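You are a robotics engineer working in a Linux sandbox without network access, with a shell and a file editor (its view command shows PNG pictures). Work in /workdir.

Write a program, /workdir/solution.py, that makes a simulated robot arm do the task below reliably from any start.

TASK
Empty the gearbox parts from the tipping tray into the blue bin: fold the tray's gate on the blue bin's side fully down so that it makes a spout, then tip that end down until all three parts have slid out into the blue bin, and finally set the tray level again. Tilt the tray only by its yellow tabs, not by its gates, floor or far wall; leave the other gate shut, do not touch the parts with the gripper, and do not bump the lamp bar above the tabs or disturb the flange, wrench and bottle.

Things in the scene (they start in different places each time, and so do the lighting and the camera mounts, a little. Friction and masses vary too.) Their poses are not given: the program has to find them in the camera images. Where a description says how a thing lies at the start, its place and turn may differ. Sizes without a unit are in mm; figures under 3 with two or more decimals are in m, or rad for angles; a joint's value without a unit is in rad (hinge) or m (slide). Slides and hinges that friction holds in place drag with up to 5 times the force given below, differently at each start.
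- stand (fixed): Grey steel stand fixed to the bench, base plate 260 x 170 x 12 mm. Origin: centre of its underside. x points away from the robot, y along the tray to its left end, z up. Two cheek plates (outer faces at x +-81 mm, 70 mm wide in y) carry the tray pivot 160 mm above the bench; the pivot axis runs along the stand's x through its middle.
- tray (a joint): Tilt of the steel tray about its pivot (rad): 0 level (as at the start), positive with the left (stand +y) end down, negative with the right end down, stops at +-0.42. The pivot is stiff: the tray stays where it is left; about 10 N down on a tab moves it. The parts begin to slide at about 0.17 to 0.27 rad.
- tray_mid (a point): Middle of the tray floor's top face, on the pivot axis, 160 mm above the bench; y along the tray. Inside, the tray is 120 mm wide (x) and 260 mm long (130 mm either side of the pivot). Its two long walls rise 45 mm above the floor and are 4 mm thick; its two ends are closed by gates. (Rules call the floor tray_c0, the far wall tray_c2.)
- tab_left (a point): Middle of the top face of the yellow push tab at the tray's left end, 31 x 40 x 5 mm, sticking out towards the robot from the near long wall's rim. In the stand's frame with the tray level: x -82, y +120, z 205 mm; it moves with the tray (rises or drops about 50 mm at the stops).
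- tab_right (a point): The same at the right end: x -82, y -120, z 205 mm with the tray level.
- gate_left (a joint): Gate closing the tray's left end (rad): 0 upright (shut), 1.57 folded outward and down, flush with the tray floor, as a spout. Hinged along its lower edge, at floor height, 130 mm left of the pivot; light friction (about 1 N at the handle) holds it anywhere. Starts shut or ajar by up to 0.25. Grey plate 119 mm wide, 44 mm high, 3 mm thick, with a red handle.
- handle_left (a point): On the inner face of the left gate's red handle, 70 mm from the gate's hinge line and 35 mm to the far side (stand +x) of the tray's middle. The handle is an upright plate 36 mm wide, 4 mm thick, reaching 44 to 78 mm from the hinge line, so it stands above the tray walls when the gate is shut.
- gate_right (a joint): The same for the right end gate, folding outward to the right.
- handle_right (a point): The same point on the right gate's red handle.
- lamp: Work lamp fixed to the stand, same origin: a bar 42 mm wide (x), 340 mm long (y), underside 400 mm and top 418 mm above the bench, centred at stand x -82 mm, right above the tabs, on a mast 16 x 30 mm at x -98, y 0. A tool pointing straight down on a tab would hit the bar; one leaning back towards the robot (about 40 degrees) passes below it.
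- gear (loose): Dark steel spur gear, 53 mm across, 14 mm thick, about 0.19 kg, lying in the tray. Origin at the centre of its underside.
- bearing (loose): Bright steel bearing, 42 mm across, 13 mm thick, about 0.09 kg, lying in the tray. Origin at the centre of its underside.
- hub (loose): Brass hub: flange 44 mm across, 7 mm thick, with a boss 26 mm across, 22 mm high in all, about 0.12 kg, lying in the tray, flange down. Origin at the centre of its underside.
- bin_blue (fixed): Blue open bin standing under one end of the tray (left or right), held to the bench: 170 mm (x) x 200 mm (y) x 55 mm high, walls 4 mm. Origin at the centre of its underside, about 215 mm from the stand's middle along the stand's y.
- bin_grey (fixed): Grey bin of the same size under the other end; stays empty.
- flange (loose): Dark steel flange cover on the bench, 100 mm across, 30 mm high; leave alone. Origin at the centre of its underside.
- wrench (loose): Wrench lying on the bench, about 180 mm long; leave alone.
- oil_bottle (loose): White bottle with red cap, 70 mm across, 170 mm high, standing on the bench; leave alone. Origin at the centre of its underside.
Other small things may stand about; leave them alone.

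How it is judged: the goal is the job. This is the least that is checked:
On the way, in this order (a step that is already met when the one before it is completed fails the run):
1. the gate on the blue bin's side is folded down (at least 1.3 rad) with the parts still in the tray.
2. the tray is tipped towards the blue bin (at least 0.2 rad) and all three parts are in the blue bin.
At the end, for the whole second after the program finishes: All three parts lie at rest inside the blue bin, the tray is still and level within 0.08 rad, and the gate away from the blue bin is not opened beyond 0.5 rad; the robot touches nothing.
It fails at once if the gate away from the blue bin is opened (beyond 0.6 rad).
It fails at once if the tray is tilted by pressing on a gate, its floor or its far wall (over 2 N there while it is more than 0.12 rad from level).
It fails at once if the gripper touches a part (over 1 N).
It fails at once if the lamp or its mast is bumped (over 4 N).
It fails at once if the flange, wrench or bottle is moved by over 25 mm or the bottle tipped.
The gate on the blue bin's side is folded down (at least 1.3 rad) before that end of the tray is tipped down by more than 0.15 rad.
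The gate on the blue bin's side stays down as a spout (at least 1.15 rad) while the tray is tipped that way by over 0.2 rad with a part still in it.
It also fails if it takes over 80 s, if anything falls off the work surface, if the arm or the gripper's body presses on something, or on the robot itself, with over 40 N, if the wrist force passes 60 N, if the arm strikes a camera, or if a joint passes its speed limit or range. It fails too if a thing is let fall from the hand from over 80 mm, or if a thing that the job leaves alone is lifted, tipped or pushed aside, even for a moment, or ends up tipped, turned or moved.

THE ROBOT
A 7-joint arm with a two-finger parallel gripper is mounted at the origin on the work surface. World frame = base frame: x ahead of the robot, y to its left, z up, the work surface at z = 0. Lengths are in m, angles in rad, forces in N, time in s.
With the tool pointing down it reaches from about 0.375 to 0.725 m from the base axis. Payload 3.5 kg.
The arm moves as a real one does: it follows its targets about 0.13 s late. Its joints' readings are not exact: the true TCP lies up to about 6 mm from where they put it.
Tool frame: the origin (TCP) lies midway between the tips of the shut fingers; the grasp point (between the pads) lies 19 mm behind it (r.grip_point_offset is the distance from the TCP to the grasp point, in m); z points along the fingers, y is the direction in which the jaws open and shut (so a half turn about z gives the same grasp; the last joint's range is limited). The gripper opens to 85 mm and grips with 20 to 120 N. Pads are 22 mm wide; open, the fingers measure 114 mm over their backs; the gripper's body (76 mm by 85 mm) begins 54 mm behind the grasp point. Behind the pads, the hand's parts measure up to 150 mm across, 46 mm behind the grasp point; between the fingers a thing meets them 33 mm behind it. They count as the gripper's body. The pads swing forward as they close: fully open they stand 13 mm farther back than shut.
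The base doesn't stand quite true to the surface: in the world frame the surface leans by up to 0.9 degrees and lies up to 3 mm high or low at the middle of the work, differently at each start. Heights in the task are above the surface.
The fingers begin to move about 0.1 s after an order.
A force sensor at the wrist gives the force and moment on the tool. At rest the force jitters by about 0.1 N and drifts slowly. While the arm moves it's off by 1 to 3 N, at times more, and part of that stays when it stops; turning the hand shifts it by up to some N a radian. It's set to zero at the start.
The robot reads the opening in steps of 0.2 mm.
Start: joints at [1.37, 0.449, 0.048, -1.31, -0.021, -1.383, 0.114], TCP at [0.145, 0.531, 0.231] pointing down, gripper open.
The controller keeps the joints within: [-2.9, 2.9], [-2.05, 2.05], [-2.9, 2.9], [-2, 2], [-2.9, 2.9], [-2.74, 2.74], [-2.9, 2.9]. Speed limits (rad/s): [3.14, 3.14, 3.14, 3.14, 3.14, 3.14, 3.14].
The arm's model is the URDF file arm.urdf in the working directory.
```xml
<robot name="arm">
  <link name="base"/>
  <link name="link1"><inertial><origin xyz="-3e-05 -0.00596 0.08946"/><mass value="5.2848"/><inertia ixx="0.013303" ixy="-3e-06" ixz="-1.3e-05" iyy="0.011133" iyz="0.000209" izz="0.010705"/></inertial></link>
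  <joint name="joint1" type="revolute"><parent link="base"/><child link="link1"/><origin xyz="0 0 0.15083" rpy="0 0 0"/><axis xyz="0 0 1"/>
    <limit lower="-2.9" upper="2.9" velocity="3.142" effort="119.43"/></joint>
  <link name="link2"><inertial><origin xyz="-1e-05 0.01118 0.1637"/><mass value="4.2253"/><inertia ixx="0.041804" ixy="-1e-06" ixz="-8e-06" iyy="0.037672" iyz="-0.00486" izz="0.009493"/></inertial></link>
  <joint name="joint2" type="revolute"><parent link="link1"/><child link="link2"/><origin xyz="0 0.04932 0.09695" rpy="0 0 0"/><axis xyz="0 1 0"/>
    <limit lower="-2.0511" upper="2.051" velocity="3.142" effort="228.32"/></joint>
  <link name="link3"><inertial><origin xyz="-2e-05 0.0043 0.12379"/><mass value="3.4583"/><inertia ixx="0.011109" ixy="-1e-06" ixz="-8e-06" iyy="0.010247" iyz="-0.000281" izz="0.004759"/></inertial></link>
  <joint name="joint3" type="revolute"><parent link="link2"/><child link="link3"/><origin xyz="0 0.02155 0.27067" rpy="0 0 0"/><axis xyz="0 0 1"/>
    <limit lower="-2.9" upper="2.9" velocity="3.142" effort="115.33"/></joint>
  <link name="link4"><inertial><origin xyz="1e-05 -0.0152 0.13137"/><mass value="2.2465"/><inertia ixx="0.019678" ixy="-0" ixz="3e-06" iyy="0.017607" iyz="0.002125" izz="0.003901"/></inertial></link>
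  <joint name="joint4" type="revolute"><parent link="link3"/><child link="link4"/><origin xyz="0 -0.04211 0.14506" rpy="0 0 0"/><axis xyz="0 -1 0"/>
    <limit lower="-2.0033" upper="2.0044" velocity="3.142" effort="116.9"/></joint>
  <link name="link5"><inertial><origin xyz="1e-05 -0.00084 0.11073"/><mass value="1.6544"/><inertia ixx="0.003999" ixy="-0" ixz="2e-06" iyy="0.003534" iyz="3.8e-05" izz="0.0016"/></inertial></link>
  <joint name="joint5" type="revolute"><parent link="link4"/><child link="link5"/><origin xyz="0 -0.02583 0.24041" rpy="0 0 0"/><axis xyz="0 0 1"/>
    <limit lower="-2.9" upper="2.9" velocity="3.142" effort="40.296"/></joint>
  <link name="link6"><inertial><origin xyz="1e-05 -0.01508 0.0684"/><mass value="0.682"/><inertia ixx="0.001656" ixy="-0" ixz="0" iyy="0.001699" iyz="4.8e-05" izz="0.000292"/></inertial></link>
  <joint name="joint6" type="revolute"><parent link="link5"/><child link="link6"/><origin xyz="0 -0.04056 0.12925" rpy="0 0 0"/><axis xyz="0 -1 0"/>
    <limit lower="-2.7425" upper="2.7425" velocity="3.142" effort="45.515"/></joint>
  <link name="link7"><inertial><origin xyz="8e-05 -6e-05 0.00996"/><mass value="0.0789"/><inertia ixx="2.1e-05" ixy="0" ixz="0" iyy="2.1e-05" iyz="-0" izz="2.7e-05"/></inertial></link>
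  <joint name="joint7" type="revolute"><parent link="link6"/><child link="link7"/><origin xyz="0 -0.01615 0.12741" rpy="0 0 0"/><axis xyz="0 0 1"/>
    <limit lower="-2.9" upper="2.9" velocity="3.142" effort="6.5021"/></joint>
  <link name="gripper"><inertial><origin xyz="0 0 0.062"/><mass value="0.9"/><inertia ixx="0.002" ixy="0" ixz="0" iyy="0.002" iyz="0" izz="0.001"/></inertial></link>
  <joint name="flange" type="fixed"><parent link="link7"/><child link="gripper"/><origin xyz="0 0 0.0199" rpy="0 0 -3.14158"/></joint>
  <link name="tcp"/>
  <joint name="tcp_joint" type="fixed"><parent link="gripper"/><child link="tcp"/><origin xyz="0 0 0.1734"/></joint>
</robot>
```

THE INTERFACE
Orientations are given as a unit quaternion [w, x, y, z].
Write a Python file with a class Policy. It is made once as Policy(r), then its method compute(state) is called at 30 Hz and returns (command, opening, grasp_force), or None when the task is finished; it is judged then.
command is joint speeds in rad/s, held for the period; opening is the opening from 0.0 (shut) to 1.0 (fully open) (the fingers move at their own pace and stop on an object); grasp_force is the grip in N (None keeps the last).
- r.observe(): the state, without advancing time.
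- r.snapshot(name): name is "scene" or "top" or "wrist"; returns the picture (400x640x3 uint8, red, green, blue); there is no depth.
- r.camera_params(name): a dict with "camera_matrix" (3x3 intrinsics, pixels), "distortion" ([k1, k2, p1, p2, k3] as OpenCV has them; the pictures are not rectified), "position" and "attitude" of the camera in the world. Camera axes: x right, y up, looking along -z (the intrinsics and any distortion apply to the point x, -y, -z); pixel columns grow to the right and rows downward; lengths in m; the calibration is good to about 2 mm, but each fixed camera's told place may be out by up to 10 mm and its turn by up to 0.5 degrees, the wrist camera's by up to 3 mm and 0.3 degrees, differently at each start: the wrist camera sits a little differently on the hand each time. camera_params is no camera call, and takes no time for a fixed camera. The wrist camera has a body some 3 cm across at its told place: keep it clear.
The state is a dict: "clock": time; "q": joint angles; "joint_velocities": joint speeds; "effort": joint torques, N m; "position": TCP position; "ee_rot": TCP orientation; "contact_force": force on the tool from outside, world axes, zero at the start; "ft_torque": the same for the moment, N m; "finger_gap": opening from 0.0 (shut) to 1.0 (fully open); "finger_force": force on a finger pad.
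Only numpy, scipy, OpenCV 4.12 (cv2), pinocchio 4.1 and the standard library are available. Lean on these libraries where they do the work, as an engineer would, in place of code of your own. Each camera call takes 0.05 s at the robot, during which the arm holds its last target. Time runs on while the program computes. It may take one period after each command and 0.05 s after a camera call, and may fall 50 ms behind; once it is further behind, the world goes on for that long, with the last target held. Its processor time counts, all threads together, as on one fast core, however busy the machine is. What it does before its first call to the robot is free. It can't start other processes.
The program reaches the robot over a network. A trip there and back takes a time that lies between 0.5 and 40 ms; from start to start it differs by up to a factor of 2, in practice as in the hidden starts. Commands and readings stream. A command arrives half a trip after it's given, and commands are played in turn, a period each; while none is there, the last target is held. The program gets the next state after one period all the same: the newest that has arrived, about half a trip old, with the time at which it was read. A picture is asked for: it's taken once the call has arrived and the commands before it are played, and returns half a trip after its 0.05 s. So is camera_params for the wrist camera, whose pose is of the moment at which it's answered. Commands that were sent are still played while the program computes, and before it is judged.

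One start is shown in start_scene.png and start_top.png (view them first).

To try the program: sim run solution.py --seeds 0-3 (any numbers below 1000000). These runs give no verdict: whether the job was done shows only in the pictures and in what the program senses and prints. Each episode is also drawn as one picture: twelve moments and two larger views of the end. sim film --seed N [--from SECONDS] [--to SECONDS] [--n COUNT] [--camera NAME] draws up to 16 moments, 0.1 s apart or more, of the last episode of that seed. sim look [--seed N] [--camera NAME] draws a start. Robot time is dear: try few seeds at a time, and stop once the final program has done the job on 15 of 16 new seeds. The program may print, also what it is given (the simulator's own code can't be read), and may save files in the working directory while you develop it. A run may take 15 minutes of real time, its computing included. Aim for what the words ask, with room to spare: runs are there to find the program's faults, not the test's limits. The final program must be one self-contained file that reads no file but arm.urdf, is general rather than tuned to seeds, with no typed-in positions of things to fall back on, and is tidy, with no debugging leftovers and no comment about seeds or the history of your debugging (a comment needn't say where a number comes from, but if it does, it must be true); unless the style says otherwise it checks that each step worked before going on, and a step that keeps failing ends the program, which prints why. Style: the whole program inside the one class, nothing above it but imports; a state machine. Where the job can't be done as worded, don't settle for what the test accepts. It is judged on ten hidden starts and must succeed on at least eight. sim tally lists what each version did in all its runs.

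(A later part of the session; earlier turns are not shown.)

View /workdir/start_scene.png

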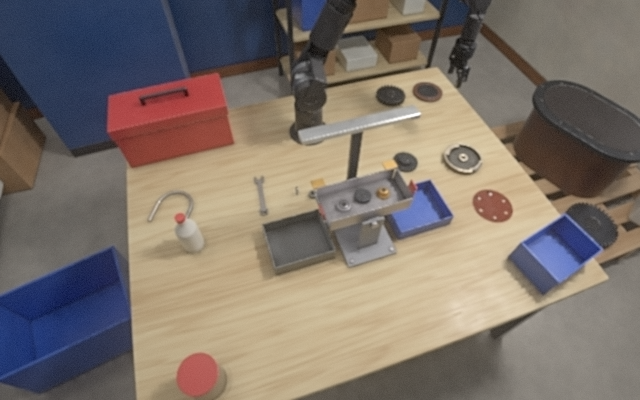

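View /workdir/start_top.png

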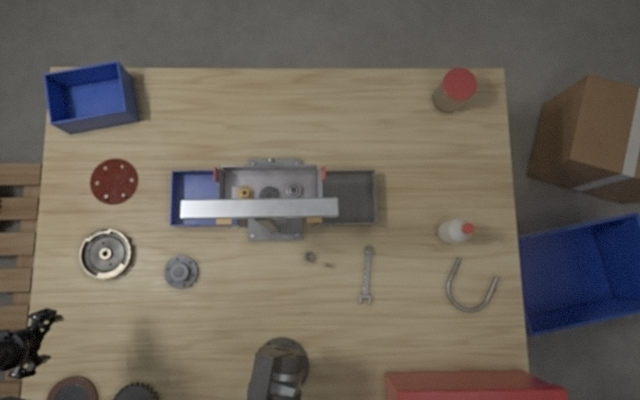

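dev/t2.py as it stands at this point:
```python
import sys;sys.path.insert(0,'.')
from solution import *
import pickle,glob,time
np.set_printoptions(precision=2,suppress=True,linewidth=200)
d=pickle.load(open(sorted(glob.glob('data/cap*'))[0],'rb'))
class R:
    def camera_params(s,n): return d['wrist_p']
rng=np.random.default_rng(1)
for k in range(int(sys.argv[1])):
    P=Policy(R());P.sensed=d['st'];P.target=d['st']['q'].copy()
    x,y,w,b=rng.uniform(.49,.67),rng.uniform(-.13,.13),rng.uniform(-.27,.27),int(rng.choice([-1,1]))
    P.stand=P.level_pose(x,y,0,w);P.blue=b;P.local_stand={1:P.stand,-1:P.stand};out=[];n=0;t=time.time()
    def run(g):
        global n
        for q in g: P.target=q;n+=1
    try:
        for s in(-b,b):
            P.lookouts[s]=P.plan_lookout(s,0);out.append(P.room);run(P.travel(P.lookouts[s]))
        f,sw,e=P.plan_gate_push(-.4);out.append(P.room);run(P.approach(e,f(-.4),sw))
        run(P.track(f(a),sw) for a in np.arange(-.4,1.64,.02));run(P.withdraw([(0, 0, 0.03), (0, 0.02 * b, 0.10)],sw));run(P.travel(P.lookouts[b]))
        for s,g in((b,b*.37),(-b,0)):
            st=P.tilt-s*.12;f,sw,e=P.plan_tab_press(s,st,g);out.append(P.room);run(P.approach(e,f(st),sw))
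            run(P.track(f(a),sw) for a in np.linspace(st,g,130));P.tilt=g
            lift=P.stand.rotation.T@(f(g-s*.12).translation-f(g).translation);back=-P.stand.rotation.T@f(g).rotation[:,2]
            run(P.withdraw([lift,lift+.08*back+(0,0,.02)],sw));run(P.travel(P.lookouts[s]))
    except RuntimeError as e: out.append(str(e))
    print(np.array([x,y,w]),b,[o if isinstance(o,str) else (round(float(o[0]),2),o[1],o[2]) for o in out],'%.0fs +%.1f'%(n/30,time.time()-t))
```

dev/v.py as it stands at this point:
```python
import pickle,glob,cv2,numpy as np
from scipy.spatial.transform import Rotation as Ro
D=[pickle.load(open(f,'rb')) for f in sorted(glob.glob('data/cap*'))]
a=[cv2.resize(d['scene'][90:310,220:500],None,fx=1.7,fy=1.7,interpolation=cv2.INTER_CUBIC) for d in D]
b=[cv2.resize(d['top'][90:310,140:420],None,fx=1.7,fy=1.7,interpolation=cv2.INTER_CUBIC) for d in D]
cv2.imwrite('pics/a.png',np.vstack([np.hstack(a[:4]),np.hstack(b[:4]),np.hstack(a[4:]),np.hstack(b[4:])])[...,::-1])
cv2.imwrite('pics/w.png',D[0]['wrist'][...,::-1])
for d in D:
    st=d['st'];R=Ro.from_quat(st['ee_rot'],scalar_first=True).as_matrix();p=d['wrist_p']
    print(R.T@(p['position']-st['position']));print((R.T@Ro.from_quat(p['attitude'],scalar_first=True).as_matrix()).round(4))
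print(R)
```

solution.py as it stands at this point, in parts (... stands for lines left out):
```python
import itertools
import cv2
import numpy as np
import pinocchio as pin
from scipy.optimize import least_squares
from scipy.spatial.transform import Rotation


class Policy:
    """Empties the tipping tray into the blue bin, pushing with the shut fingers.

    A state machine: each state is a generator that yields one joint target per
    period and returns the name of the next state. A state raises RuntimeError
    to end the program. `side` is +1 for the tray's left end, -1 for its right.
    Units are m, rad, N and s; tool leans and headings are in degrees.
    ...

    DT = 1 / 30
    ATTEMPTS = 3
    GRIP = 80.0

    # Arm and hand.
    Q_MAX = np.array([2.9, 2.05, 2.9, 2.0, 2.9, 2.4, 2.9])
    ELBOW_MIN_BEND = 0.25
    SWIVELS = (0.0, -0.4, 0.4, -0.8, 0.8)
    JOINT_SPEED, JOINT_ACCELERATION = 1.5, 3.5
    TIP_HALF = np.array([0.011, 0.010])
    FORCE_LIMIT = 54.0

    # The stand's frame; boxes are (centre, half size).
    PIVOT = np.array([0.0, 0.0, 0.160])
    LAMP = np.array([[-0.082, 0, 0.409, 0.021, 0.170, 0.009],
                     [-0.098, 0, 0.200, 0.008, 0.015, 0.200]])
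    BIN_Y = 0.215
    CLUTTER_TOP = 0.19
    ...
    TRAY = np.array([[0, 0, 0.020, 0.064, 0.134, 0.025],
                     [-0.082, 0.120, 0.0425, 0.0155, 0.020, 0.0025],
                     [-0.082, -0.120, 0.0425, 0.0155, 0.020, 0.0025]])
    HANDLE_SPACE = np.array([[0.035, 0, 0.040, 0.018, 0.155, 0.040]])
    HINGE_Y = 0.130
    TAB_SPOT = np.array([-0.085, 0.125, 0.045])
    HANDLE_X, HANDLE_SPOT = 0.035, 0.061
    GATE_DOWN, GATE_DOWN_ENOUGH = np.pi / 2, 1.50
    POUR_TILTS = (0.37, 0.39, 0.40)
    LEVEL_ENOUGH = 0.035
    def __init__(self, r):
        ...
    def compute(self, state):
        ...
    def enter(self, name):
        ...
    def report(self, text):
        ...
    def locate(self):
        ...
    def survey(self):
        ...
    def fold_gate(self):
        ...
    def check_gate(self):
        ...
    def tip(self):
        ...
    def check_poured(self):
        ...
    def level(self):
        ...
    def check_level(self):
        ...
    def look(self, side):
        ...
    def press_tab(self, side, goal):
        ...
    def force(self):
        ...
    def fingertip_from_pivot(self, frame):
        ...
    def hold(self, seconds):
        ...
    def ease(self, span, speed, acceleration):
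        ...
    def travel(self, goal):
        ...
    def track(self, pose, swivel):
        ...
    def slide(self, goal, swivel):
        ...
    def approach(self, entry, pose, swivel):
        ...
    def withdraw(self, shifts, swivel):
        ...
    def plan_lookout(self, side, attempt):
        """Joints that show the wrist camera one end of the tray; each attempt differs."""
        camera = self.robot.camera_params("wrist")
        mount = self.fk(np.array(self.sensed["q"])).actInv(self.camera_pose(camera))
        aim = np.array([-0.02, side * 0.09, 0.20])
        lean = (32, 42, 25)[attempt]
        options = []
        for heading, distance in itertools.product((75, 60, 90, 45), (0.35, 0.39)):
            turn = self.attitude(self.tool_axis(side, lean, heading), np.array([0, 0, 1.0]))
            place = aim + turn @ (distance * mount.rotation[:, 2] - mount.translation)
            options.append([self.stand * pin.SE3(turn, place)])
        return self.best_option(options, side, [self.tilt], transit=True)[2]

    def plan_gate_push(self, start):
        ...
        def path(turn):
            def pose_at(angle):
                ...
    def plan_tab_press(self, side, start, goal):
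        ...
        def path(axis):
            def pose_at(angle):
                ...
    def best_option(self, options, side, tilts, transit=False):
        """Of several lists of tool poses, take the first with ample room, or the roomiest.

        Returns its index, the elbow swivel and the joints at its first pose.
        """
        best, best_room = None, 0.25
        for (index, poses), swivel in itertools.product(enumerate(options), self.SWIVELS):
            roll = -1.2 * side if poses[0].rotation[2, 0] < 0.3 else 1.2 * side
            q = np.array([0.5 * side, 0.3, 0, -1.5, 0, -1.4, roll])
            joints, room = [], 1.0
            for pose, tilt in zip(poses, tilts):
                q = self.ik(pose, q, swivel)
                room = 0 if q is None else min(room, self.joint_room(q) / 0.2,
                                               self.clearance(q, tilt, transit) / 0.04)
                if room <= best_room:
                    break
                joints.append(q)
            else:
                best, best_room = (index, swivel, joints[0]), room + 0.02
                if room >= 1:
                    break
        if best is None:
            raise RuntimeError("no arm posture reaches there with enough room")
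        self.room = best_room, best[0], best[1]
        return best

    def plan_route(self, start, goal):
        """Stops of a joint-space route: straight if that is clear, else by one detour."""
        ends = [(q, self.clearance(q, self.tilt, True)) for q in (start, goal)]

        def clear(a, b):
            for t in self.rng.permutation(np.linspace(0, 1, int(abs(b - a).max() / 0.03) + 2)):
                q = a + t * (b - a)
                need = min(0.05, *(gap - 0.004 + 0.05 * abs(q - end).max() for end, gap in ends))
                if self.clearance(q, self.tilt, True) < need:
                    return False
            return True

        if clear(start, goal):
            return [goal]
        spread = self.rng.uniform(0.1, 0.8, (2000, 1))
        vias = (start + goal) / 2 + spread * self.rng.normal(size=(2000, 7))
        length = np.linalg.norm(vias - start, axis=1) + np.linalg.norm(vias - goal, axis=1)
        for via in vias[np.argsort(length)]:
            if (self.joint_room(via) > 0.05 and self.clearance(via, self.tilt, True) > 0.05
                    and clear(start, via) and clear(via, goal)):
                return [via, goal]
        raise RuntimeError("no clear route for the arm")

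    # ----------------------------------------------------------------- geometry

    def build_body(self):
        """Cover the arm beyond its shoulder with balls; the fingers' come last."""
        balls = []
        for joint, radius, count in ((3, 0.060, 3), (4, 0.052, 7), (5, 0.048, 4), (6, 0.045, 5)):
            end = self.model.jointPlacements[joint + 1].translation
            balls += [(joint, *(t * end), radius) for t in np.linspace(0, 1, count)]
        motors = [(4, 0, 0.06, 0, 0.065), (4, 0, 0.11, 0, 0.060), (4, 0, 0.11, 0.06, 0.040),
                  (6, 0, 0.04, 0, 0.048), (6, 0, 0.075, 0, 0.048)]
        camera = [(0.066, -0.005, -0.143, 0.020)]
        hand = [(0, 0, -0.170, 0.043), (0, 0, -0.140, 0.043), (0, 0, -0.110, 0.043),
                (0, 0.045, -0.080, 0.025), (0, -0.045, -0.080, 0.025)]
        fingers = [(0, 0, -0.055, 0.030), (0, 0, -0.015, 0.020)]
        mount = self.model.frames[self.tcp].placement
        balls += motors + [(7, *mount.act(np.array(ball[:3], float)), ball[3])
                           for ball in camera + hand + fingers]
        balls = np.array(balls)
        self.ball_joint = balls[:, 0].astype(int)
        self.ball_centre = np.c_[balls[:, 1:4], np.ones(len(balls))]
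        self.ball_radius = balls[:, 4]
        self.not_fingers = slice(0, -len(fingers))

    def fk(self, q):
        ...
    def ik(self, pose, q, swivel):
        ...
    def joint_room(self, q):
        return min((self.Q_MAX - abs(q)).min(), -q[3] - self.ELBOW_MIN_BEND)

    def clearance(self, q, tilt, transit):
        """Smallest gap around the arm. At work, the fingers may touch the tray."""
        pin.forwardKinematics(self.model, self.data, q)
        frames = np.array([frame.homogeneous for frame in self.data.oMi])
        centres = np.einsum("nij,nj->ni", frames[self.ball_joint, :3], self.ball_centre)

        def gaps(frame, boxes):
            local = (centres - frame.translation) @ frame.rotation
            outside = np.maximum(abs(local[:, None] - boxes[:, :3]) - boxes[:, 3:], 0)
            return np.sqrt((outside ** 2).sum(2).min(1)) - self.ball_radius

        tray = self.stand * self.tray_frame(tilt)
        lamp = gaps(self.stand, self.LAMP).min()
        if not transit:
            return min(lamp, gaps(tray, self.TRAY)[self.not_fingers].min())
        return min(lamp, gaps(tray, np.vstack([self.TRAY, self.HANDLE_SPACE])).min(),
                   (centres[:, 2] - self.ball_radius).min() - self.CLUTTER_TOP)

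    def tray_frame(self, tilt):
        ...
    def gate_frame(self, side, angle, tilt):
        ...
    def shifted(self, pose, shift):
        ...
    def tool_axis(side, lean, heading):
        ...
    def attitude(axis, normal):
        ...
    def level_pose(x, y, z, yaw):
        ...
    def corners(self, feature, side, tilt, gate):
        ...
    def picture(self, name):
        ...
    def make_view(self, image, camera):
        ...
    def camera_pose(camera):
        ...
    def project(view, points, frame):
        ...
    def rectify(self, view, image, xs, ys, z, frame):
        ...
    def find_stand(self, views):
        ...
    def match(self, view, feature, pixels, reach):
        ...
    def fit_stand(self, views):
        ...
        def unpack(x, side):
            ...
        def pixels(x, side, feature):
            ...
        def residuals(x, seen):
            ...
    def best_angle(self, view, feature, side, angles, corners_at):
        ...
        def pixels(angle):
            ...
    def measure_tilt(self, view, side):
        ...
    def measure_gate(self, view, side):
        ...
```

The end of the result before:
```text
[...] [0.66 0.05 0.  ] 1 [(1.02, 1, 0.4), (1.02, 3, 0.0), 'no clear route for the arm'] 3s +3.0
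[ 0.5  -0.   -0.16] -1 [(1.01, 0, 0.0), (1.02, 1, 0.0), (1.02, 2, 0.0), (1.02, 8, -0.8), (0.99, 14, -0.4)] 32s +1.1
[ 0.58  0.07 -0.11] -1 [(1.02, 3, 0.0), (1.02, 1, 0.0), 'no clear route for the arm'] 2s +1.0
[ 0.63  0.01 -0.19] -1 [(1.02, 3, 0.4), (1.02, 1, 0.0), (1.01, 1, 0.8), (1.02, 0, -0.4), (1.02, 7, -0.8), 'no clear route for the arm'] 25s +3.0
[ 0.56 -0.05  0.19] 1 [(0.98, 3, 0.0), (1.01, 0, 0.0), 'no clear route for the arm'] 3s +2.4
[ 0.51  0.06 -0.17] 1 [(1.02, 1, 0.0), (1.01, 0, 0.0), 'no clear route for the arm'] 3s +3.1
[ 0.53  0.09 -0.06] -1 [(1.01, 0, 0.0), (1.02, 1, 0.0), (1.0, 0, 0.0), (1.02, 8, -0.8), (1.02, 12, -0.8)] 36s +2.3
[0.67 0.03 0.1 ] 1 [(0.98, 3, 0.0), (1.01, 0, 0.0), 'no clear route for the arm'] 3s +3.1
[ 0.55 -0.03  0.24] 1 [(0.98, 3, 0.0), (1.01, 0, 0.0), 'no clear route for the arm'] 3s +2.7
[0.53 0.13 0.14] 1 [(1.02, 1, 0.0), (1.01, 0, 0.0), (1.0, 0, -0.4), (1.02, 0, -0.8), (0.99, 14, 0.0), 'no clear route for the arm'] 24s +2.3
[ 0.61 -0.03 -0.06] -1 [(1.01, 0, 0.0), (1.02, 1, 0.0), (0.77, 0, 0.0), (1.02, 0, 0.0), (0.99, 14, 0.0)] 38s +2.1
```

```bash
cd /workdir; python3 - <<'E'
s=open('solution.py').read()
a=s.index('    def plan_route');b=s.index('    # ----------------------------------------------------------------- geometry')
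s=s[:a]+'''    def plan_route(self, start, goal):
        """Stops of a clear joint-space route, by RRT-Connect and shortcutting."""
        ends = np.array([start, goal])
        end_gaps = np.array([self.clearance(q, self.tilt, True) for q in ends])

        def clear(q):
            # Close to a tight end, the route may be as tight as that end is.
            need = min(self.ROUTE_GAP, (end_gaps - 0.004 + 0.04 * abs(q - ends).max(1)).min())
            return self.joint_room(q) > 0 and self.clearance(q, self.tilt, True) > need

        def linked(a, b):
            fractions = np.linspace(1, 0, int(abs(b - a).max() / 0.03) + 1, endpoint=False)
            return all(clear(a + t * (b - a)) for t in self.rng.permutation(fractions))

        def nearest(tree, q):
            return min(tree, key=lambda branch: np.sum((branch[-1] - q) ** 2))

        if linked(start, goal):
            return [goal]
        trees = [[[start]], [[goal]]]
        for turn in range(3000):
            tree, other = trees[turn % 2], trees[1 - turn % 2]
            sample = self.rng.uniform(ends.min(0) - 0.7, ends.max(0) + 0.7)
            branch = nearest(tree, sample)
            step = sample - branch[-1]
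            q = branch[-1] + step * min(1, 0.5 / np.linalg.norm(step))
            if linked(branch[-1], q):
                tree.append(branch + [q])
                rest = nearest(other, q)
                if linked(q, rest[-1]):
                    route = (tree[-1] + rest[::-1])[::-1 if turn % 2 else 1]
                    break
        else:
            raise RuntimeError("no clear route for the arm")
        stops, here = [], 0
        while here < len(route) - 1:
            here = next(k for k in range(len(route) - 1, here, -1)
                        if k == here + 1 or linked(route[here], route[k]))
            stops.append(route[here])
        return stops

'''+s[b:]
s=s.replace('''    ELBOW_MIN_BEND = 0.25
''','''    ELBOW_MIN_BEND = 0.25
    FOLD_MAX = 3.8           # elbow plus wrist bend; keeps the hand off the upper arm
    ROUTE_GAP = 0.045
''')
s=s.replace('''-q[3] - self.ELBOW_MIN_BEND)''','''-q[3] - self.ELBOW_MIN_BEND,
                   self.FOLD_MAX + q[3] + q[5])''')
open('solution.py','w').write(s)
s=open('dev/t2.py').read()
s=s.replace("    try:\n","    pr=P.plan_route;L=[]\n    def pr2(a,b):\n        t=time.time();L.append(('%.0f %.0f'%(P.clearance(a,P.tilt,1)*1e3,P.clearance(b,P.tilt,1)*1e3),));r=pr(a,b);L[-1]=(L[-1][0],len(r),round(time.time()-t,1));return r\n    P.plan_route=pr2\n    try:\n").replace("time.time()-t))\n","time.time()-t),L[1:])\n") if 0 else s.replace("    try:\n","    pr=P.plan_route;L=[]\n    def pr2(a,b):\n        t0=time.time();r=pr(a,b);L.append('%.0f>%.0f:%d/%.1f'%(P.clearance(a,P.tilt,1)*1e3,P.clearance(b,P.tilt,1)*1e3,len(r),time.time()-t0));return r\n    P.plan_route=pr2\n    try:\n").replace("time.time()-t))\n","time.time()-t),*L)\n")
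open('dev/t2.py','w').write(s)
E
python3 dev/t2.py 40
```

```text
[ 0.58  0.12 -0.19] 1 [(1.02, 1, 0.0), (0.71, 7, 0.0), (0.48, 18, 0.0), (1.02, 0, 0.0), (0.83, 16, 0.0)] 42s +0.5 36>56:3/0.0 56>28:4/0.1 28>20:3/0.0 52>28:2/0.0 28>47:2/0.0 57>28:1/0.0 28>45:4/0.1 76>56:1/0.0
[ 0.55 -0.02  0.18] 1 [(0.98, 3, 0.0), (1.01, 0, 0.0), (1.0, 0, 0.0), (1.02, 10, -0.8), (1.02, 7, -0.4)] 39s +0.4 36>39:2/0.0 39>40:4/0.1 40>36:2/0.0 45>40:2/0.0 40>55:1/0.0 52>40:1/0.0 40>46:3/0.0 76>39:2/0.0
[ 0.56  0.01 -0.26] 1 [(1.02, 1, 0.0), (1.02, 3, 0.0), (0.69, 0, 0.0), (1.02, 0, 0.0), (0.9, 14, -0.8)] 41s +0.4 36>56:3/0.0 56>43:4/0.0 43>36:3/0.0 45>43:2/0.0 43>47:2/0.0 57>43:2/0.0 43>47:4/0.1 77>56:1/0.0
[ 0.59 -0.04  0.16] 1 [(0.98, 3, 0.0), (1.01, 0, 0.0), (1.0, 0, 0.0), (1.02, 10, -0.8), (1.02, 3, -0.4)] 40s +0.4 36>39:2/0.0 39>40:5/0.1 40>36:2/0.0 45>40:2/0.0 40>55:1/0.0 52>40:1/0.0 40>48:4/0.1 70>39:2/0.0
[ 0.54 -0.01 -0.2 ] -1 [(1.01, 0, 0.0), (1.02, 1, 0.0), (1.0, 0, 0.0), (1.02, 8, -0.4), (0.99, 14, 0.0)] 37s +0.4 36>40:1/0.0 40>56:4/0.0 56>36:3/0.0 45>56:1/0.0 56>56:2/0.0 52>56:1/0.0 56>47:4/0.1 77>40:1/0.0
[ 0.53 -0.06  0.14] -1 [(1.01, 0, 0.0), (0.98, 3, 0.0), (0.99, 0, 0.0), (1.02, 0, 0.0), (0.84, 17, 0.0)] 39s +0.4 36>40:1/0.0 40>39:3/0.1 39>36:3/0.0 45>39:2/0.0 39>47:2/0.0 57>39:2/0.0 39>46:4/0.1 77>40:1/0.0
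[ 0.54 -0.    0.26] 1 [(0.98, 3, 0.0), (1.01, 0, 0.0), (1.0, 0, 0.0), (1.02, 11, -0.4), (1.02, 3, -0.8)] 39s +0.4 36>39:2/0.0 39>40:3/0.0 40>36:3/0.0 45>40:2/0.0 40>57:1/0.0 52>40:1/0.0 40>48:4/0.1 70>39:2/0.0
[ 0.62  0.01 -0.12] 1 [(1.02, 1, 0.0), (1.02, 3, 0.0), (0.48, 18, 0.0), (1.02, 0, 0.0), (1.02, 12, -0.8)] 44s +0.4 36>56:3/0.0 56>43:3/0.0 43>20:3/0.0 52>43:2/0.0 43>47:2/0.0 57>43:2/0.0 43>49:4/0.1 82>56:2/0.0
[0.52 0.12 0.01] -1 [(1.01, 0, 0.0), (1.02, 1, 0.0), (1.0, 0, 0.0), (1.0, 8, -0.8), (1.02, 12, -0.8)] 38s +0.4 36>40:1/0.0 40>56:4/0.0 56>36:3/0.0 45>56:1/0.0 56>56:2/0.0 52>56:1/0.0 56>49:4/0.1 82>40:1/0.0
[0.6  0.07 0.06] -1 [(1.01, 0, 0.0), (1.02, 1, 0.0), (0.84, 1, 0.0), (1.02, 0, 0.0), (0.99, 14, 0.0)] 40s +0.4 36>40:1/0.0 40>56:5/0.0 56>36:2/0.0 47>56:1/0.0 56>47:2/0.0 57>56:2/0.0 56>47:5/0.0 77>40:2/0.0
[ 0.66 -0.12  0.02] 1 [(0.7, 7, 0.0), (1.01, 0, 0.0), (1.01, 1, 0.4), (1.02, 8, -0.4), (1.02, 3, 0.0)] 41s +0.4 36>27:3/0.0 27>40:3/0.0 40>36:3/0.0 47>40:1/0.0 40>56:2/0.0 52>40:1/0.0 40>48:4/0.0 70>27:2/0.0
[0.5  0.04 0.19] -1 [(1.01, 0, 0.0), (1.02, 1, 0.0), (1.0, 0, 0.0), (1.02, 0, 0.0), (0.83, 16, -0.8)] 38s +0.3 36>40:1/0.0 40>56:3/0.0 56>36:2/0.0 45>56:2/0.0 56>47:2/0.0 57>56:2/0.0 56>45:4/0.1 76>40:1/0.0
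[ 0.6  -0.06  0.18] 1 [(0.98, 3, 0.8), (1.01, 0, 0.0), (1.0, 0, 0.0), (1.02, 10, -0.8), (1.02, 3, 0.0)] 42s +0.4 36>39:3/0.0 39>40:3/0.0 40>36:3/0.0 45>40:2/0.0 40>55:1/0.0 52>40:1/0.0 40>48:4/0.1 70>39:2/0.0
[ 0.58  0.07 -0.19] 1 [(1.02, 1, 0.0), (1.02, 3, 0.4), (0.52, 0, 0.4), (1.02, 0, 0.0), (0.97, 14, -0.8)] 41s +0.4 36>56:4/0.0 56>43:4/0.0 43>36:3/0.0 45>43:2/0.0 43>47:1/0.0 57>43:1/0.0 43>47:5/0.0 77>56:1/0.0
[0.64 0.05 0.16] 1 [(0.98, 3, 0.0), (1.01, 0, 0.0), (0.9, 1, 0.4), (1.02, 0, -0.8), (1.02, 3, -0.4)] 40s +0.4 36>39:4/0.0 39>40:3/0.1 40>36:2/0.0 47>40:1/0.0 40>47:2/0.0 57>40:1/0.0 40>48:3/0.0 70>39:2/0.0
[ 0.63 -0.08 -0.23] -1 [(1.02, 3, 0.0), (1.02, 1, 0.0), (0.67, 1, 0.4), (1.02, 0, 0.0), (1.02, 12, -0.4)] 40s +0.4 36>43:1/0.0 43>56:5/0.1 56>36:2/0.0 47>56:1/0.0 56>47:2/0.0 57>56:2/0.0 56>49:3/0.0 82>43:1/0.0
[0.64 0.09 0.2 ] -1 [(1.01, 0, 0.0), (0.98, 3, 0.0), (0.53, 18, 0.0), (1.02, 0, 0.0), (0.99, 14, 0.0)] 40s +0.4 36>40:1/0.0 40>39:4/0.0 39>20:2/0.0 52>39:2/0.0 39>47:2/0.0 57>39:2/0.0 39>47:3/0.0 77>40:2/0.0
[ 0.54 -0.13  0.08] -1 [(1.01, 0, 0.0), (0.98, 3, 0.0), (0.78, 0, 0.0), (1.02, 0, 0.0), (0.84, 17, -0.4)] 38s +0.4 36>40:1/0.0 40>39:4/0.0 39>36:3/0.0 45>39:2/0.0 39>47:2/0.0 57>39:2/0.0 39>46:4/0.0 77>40:1/0.0
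[ 0.62  0.09 -0.12] -1 [(0.71, 7, 0.0), (1.02, 1, 0.0), (1.01, 1, 0.4), (1.02, 0, -0.8), (1.02, 7, -0.4)] 38s +0.4 36>28:1/0.0 28>56:3/0.1 56>36:2/0.0 47>56:1/0.0 56>47:2/0.0 57>56:2/0.0 56>46:3/0.1 76>28:1/0.0
[0.61 0.08 0.25] -1 [(1.01, 0, 0.0), (0.98, 3, 0.0), (0.56, 0, 0.4), (1.02, 0, 0.0), (0.98, 14, -0.8)] 39s +0.4 36>40:1/0.0 40>39:4/0.1 39>36:2/0.0 45>39:2/0.0 39>47:2/0.0 57>39:2/0.0 39>47:4/0.0 77>40:1/0.0
[ 0.52 -0.    0.21] 1 [(1.02, 1, 0.4), (1.01, 0, 0.0), (1.0, 0, 0.0), (1.02, 11, -0.4), (1.02, 7, -0.4)] 39s +0.4 36>56:2/0.0 56>40:3/0.1 40>36:2/0.0 45>40:2/0.0 40>57:1/0.0 52>40:1/0.0 40>46:5/0.1 76>56:2/0.0
[ 0.6  -0.12  0.09] -1 [(1.01, 0, 0.0), (0.7, 7, 0.0), (0.53, 18, 0.0), (1.02, 0, 0.0), (0.83, 16, -0.8)] 36s +0.4 36>40:1/0.0 40>27:4/0.0 27>20:2/0.0 52>27:2/0.0 27>47:2/0.0 57>27:1/0.0 27>45:3/0.1 76>40:1/0.0
[0.66 0.08 0.21] -1 [(1.01, 0, 0.0), (0.98, 3, 0.0), (0.53, 18, 0.0), (1.02, 0, 0.0), (0.99, 14, 0.0)] 41s +0.4 36>40:1/0.0 40>39:5/0.0 39>20:3/0.0 52>39:2/0.0 39>47:2/0.0 57>39:2/0.0 39>47:4/0.1 77>40:2/0.0
[ 0.53  0.07 -0.16] 1 [(1.02, 1, 0.0), (1.01, 0, 0.4), (0.8, 0, 0.0), (1.02, 0, 0.0), (0.83, 16, 0.0)] 40s +0.4 36>56:4/0.0 56>40:3/0.1 40>36:3/0.0 45>40:2/0.0 40>47:2/0.0 57>40:1/0.0 40>45:3/0.0 76>56:1/0.0
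[ 0.64 -0.11  0.18] -1 [(1.01, 0, 0.0), (0.7, 7, 0.0), (0.53, 18, 0.0), (1.02, 0, 0.0), (0.83, 16, -0.8)] 39s +0.4 36>40:1/0.0 40>27:4/0.0 27>20:2/0.0 52>27:2/0.0 27>47:2/0.0 57>27:1/0.0 27>45:4/0.0 76>40:1/0.0
[ 0.56 -0.05  0.1 ] -1 [(1.01, 0, 0.0), (0.98, 3, 0.0), (0.86, 0, 0.0), (1.02, 0, 0.0), (0.83, 16, -0.4)] 40s +0.4 36>40:1/0.0 40>39:4/0.1 39>36:2/0.0 45>39:2/0.0 39>47:2/0.0 57>39:2/0.0 39>45:4/0.0 76>40:1/0.0
[ 0.52 -0.03 -0.27] 1 [(1.02, 1, 0.0), (1.01, 0, 0.0), (1.01, 1, -0.4), (1.02, 0, -0.4), (0.85, 14, -0.8)] 41s +0.5 36>56:2/0.1 56>40:3/0.0 40>36:3/0.0 47>40:2/0.0 40>47:2/0.0 57>40:1/0.0 40>47:5/0.1 77>56:1/0.0
[ 0.57 -0.1   0.07] -1 [(1.01, 0, 0.0), (0.98, 3, 0.0), (0.67, 0, 0.0), (1.02, 0, 0.0), (0.83, 16, -0.8)] 42s +0.4 36>40:1/0.0 40>39:5/0.1 39>36:3/0.0 45>39:2/0.0 39>47:2/0.0 57>39:2/0.0 39>45:4/0.1 76>40:1/0.0
[0.56 0.06 0.08] -1 [(1.01, 0, 0.0), (1.02, 1, 0.0), (1.01, 1, 0.0), (1.02, 0, -0.4), (0.99, 14, -0.4)] 38s +0.3 36>40:1/0.0 40>56:4/0.0 56>36:2/0.0 47>56:1/0.0 56>47:2/0.0 57>56:2/0.0 56>47:4/0.0 77>40:1/0.0
[0.65 0.03 0.17] -1 [(1.01, 0, 0.0), (0.98, 3, 0.0), (0.53, 18, 0.0), (1.02, 0, 0.0), (0.99, 14, -0.4)] 41s +0.4 36>40:1/0.0 40>39:5/0.0 39>20:2/0.0 52>39:2/0.0 39>47:2/0.0 57>39:2/0.0 39>47:5/0.1 77>40:1/0.0
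[ 0.55  0.01 -0.16] 1 [(1.02, 1, 0.0), (1.01, 0, 0.0), (1.01, 1, -0.4), (1.02, 0, -0.4), (0.99, 14, -0.4)] 40s +0.3 36>56:4/0.0 56>40:3/0.0 40>36:2/0.0 47>40:2/0.0 40>47:2/0.0 57>40:1/0.0 40>47:5/0.0 77>56:1/0.0
[ 0.53 -0.06 -0.23] 1 [(1.02, 1, 0.0), (1.01, 0, 0.0), (1.0, 0, -0.4), (1.02, 0, -0.8), (0.99, 14, -0.4)] 40s +0.4 36>56:3/0.1 56>40:3/0.1 40>36:3/0.0 45>40:2/0.0 40>47:1/0.0 57>40:1/0.0 40>47:4/0.1 77>56:1/0.0
[0.54 0.07 0.11] 1 [(1.02, 1, 0.0), (1.01, 0, 0.0), (1.0, 0, 0.0), (1.02, 8, -0.4), (1.02, 12, -0.8)] 39s +0.4 36>56:3/0.0 56>40:3/0.0 40>36:2/0.0 45>40:2/0.0 40>56:1/0.0 52>40:1/0.0 40>49:4/0.1 82>56:2/0.0
[ 0.56 -0.02  0.09] -1 [(1.01, 0, 0.0), (1.02, 1, 0.4), (0.94, 0, 0.0), (1.02, 0, 0.0), (0.83, 16, 0.0)] 39s +0.3 36>40:1/0.0 40>56:3/0.0 56>36:3/0.0 45>56:2/0.0 56>47:2/0.0 57>56:2/0.0 56>45:5/0.0 76>40:1/0.0
[0.57 0.02 0.18] 1 [(1.02, 1, 0.8), (1.01, 0, 0.0), (1.0, 0, 0.0), (1.02, 10, -0.4), (1.02, 7, -0.4)] 39s +0.4 36>56:3/0.0 56>40:4/0.0 40>36:2/0.0 45>40:2/0.0 40>55:1/0.0 52>40:1/0.0 40>46:4/0.0 76>56:2/0.0
[ 0.56 -0.01 -0.07] 1 [(1.02, 1, 0.0), (1.01, 0, 0.0), (1.0, 0, -0.4), (1.02, 8, -0.4), (1.02, 12, -0.8)] 41s +0.4 36>56:2/0.0 56>40:4/0.0 40>36:3/0.0 45>40:2/0.0 40>56:1/0.0 52>40:1/0.0 40>49:4/0.1 82>56:2/0.0
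[ 0.51 -0.08 -0.12] -1 [(1.01, 0, 0.0), (1.02, 1, 0.0), (1.02, 2, 0.0), (1.02, 0, -0.4), (0.83, 16, 0.0)] 36s +0.3 36>40:1/0.0 40>56:3/0.0 56>36:2/0.0 47>56:1/0.0 56>47:2/0.0 57>56:2/0.0 56>45:4/0.0 76>40:1/0.0
[0.55 0.02 0.25] -1 [(1.01, 0, 0.0), (0.98, 3, 0.0), (0.92, 0, 0.0), (1.02, 0, 0.0), (0.83, 16, -0.8)] 40s +0.4 36>40:1/0.0 40>39:4/0.1 39>36:3/0.0 45>39:2/0.0 39>47:2/0.0 57>39:2/0.0 39>45:3/0.1 76>40:1/0.0
[0.63 0.08 0.14] 1 [(0.98, 3, 0.0), (1.01, 0, 0.0), (0.69, 0, 0.0), (1.02, 0, -0.8), (1.02, 7, -0.4)] 43s +0.4 36>39:3/0.0 39>40:5/0.0 40>36:3/0.0 45>40:2/0.0 40>47:2/0.0 57>40:1/0.0 40>46:5/0.0 76>39:2/0.0
[0.66 0.05 0.  ] 1 [(1.02, 1, 0.4), (1.02, 3, 0.0), (0.48, 18, 0.0), (1.02, 0, 0.0), (1.02, 7, -0.8)] 44s +0.3 36>56:3/0.0 56>43:3/0.0 43>20:3/0.0 52>43:2/0.0 43>47:2/0.0 57>43:2/0.0 43>46:4/0.0 76>56:3/0.0
```

```bash
cd /workdir; python3 - <<'E'
s=open('solution.py').read()
s=s.replace("self.clearance(q, tilt, transit) / 0.04)","self.clearance(q, tilt, transit) / (0.055 if transit else 0.04))")
s=s.replace("(0.35, 0.39)):","(0.35, 0.39, 0.43)):")
s=s.replace("gaps(tray, self.TRAY)[self.not_fingers].min())","1.5 * gaps(tray, self.TRAY)[self.not_fingers].min())")
open('solution.py','w').write(s)
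E
cat > dev/mk.py <<'E'
s=open('solution.py').read().replace('class Policy:','class Base:')
s+='''

import pickle
class Policy(Base):
    def __init__(s,r):
        super().__init__(r); s.log=[]; s.pics=[]; s.msgs=[]
    def picture(s,n):
        v=super().picture(n); s.pics.append(dict(state=s.state,name=n,image=v['image'],camera=v['camera'],t=s.sensed['clock']))
        if n=='wrist' and s.state!='survey':
            s.pics[-1]['scene']=s.robot.snapshot('scene'); s.pics[-1]['scene_p']=s.robot.camera_params('scene')
        return v
    def report(s,t):
        super().report(t); s.msgs.append((s.sensed['clock'],t))
    def best_option(s,*a,**k):
        r=super().best_option(*a,**k); print('       option',r[0],r[1],'room %.2f'%min(s.clearance(r[2],s.tilt,True)/.04,9)); return r
    def compute(s,st):
        o=super().compute(st)
        s.log.append((s.state,st['clock'],np.array(st['q']),s.target.copy(),np.array(st['contact_force']),s.tilt,st['finger_gap']))
        if o is None:
            n='%.0f_%.0f'%tuple(s.stand.translation[:2]*1e3); print('log',n)
            pickle.dump(dict(log=s.log,pics=s.pics,msgs=s.msgs,stand=s.stand.homogeneous,local={k:v.homogeneous for k,v in s.local_stand.items()},blue=s.blue),open('/workdir/data/run_%s.pkl'%n,'wb'))
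        return o
'''
open('dev/logged.py','w').write(s)
E
python3 dev/mk.py; sim run dev/logged.py --seeds 0-1
```

```text
seed 0: ran (45.31 s, 0.61 s of it while the program computed)
  peaks (forces smoothed over 0.04 s; joint_speed as a share of its limit): {'wrist_N': 11.33, 'joint_speed': 0.47}
  printed:
      0.0 s  the blue bin is on the right
           option 1 0.0 room 1.44
           option 1 0.0 room 1.41
      7.7 s  stand at [ 0.515 -0.002  0.005], gate 0.25
           option 2 0.0 room 0.93
     18.5 s  gate 1.59, tilt 0.006
           option 10 -0.4 room 1.29
     26.9 s  pressed the tab with up to 10 N
     29.5 s  tilt -0.379 gate 1.56
           option 12 -0.8 room 1.14
     40.6 s  pressed the tab with up to 12 N
     43.8 s  tilt -0.019
    log 515_-2
seed 1: ran (47.83 s, 0.59 s of it while the program computed)
  peaks (forces smoothed over 0.04 s; joint_speed as a share of its limit): {'wrist_N': 11.71, 'joint_speed': 0.49}
  printed:
      0.0 s  the blue bin is on the right
           option 1 0.0 room 1.44
           option 1 0.0 room 1.38
      7.1 s  stand at [0.579 0.115 0.   ], gate 0.10
           option 0 0.0 room 0.89
     18.7 s  gate 1.71, tilt 0.005
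           option 0 0.0 room 1.13
     27.2 s  pressed the tab with up to 12 N
     30.9 s  tilt -0.397 gate 1.56
           option 14 -0.4 room 1.03
     43.4 s  pressed the tab with up to 12 N
     46.4 s  tilt -0.011
    log 579_115
seed 0 drawn, picture: /workdir/pics/film_12_0.png
seed 1 drawn, picture: /workdir/pics/film_12_1.png
2 run
```

```bash
cd /workdir; cat > dev/pl.py <<'E'
import sys;sys.path.insert(0,'.')
from solution import *
import pickle
P=Policy(None);rows=[];pics=[]
for n in sys.argv[1:]:
    d=pickle.load(open('data/run_%s.pkl'%n,'rb'));S=pin.SE3(d['stand'])
    L=d['log'];im=np.full((420,1900,3),255,np.uint8)
    T=np.array([l[1] for l in L]);F=np.array([S.rotation.T@l[4] for l in L]);X=np.array([S.actInv(P.fk(l[2]).translation) for l in L]);E=X-np.array([S.actInv(P.fk(l[3]).translation) for l in L])
    x=T/T[-1]*1900
    for v in range(-20,31,5): cv2.line(im,(0,250-v*8),(1900,250-v*8),(220,220,220))
    for t in range(0,int(T[-1]),2): cv2.putText(im,str(t),(int(t/T[-1]*1900),415),0,.4,(0,0,0))
    for k,c in enumerate([(0,0,255),(0,160,0),(255,0,0)]): cv2.polylines(im,[np.c_[x,250-F[:,k]*8].astype(np.int32)],0,c)
    cv2.polylines(im,[np.c_[x,400-(X[:,2]-.15)*2000].astype(np.int32)],0,(0,0,0))
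    rows.append(im)
    pics.append(np.hstack([p['image'] for p in d['pics'] if 'scene' in p][:3]))
    print({k:(v-d['stand'])[:3,3].round(4) for k,v in d['local'].items()})
cv2.imwrite('pics/a.png',np.vstack(rows));cv2.imwrite('pics/w.png',np.vstack(pics)[...,::-1])
E
python3 dev/pl.py 515_-2 579_115
```

View /workdir/pics/film_12_0.png

View /workdir/pics/a.png

View /workdir/pics/w.png

```text
{1: array([-0.0003, -0.0026,  0.0017]), -1: array([0.0003, 0.0023, 0.0013])}
{1: array([-0.    , -0.0029,  0.0004]), -1: array([ 0.0004,  0.0025, -0.0004])}
```

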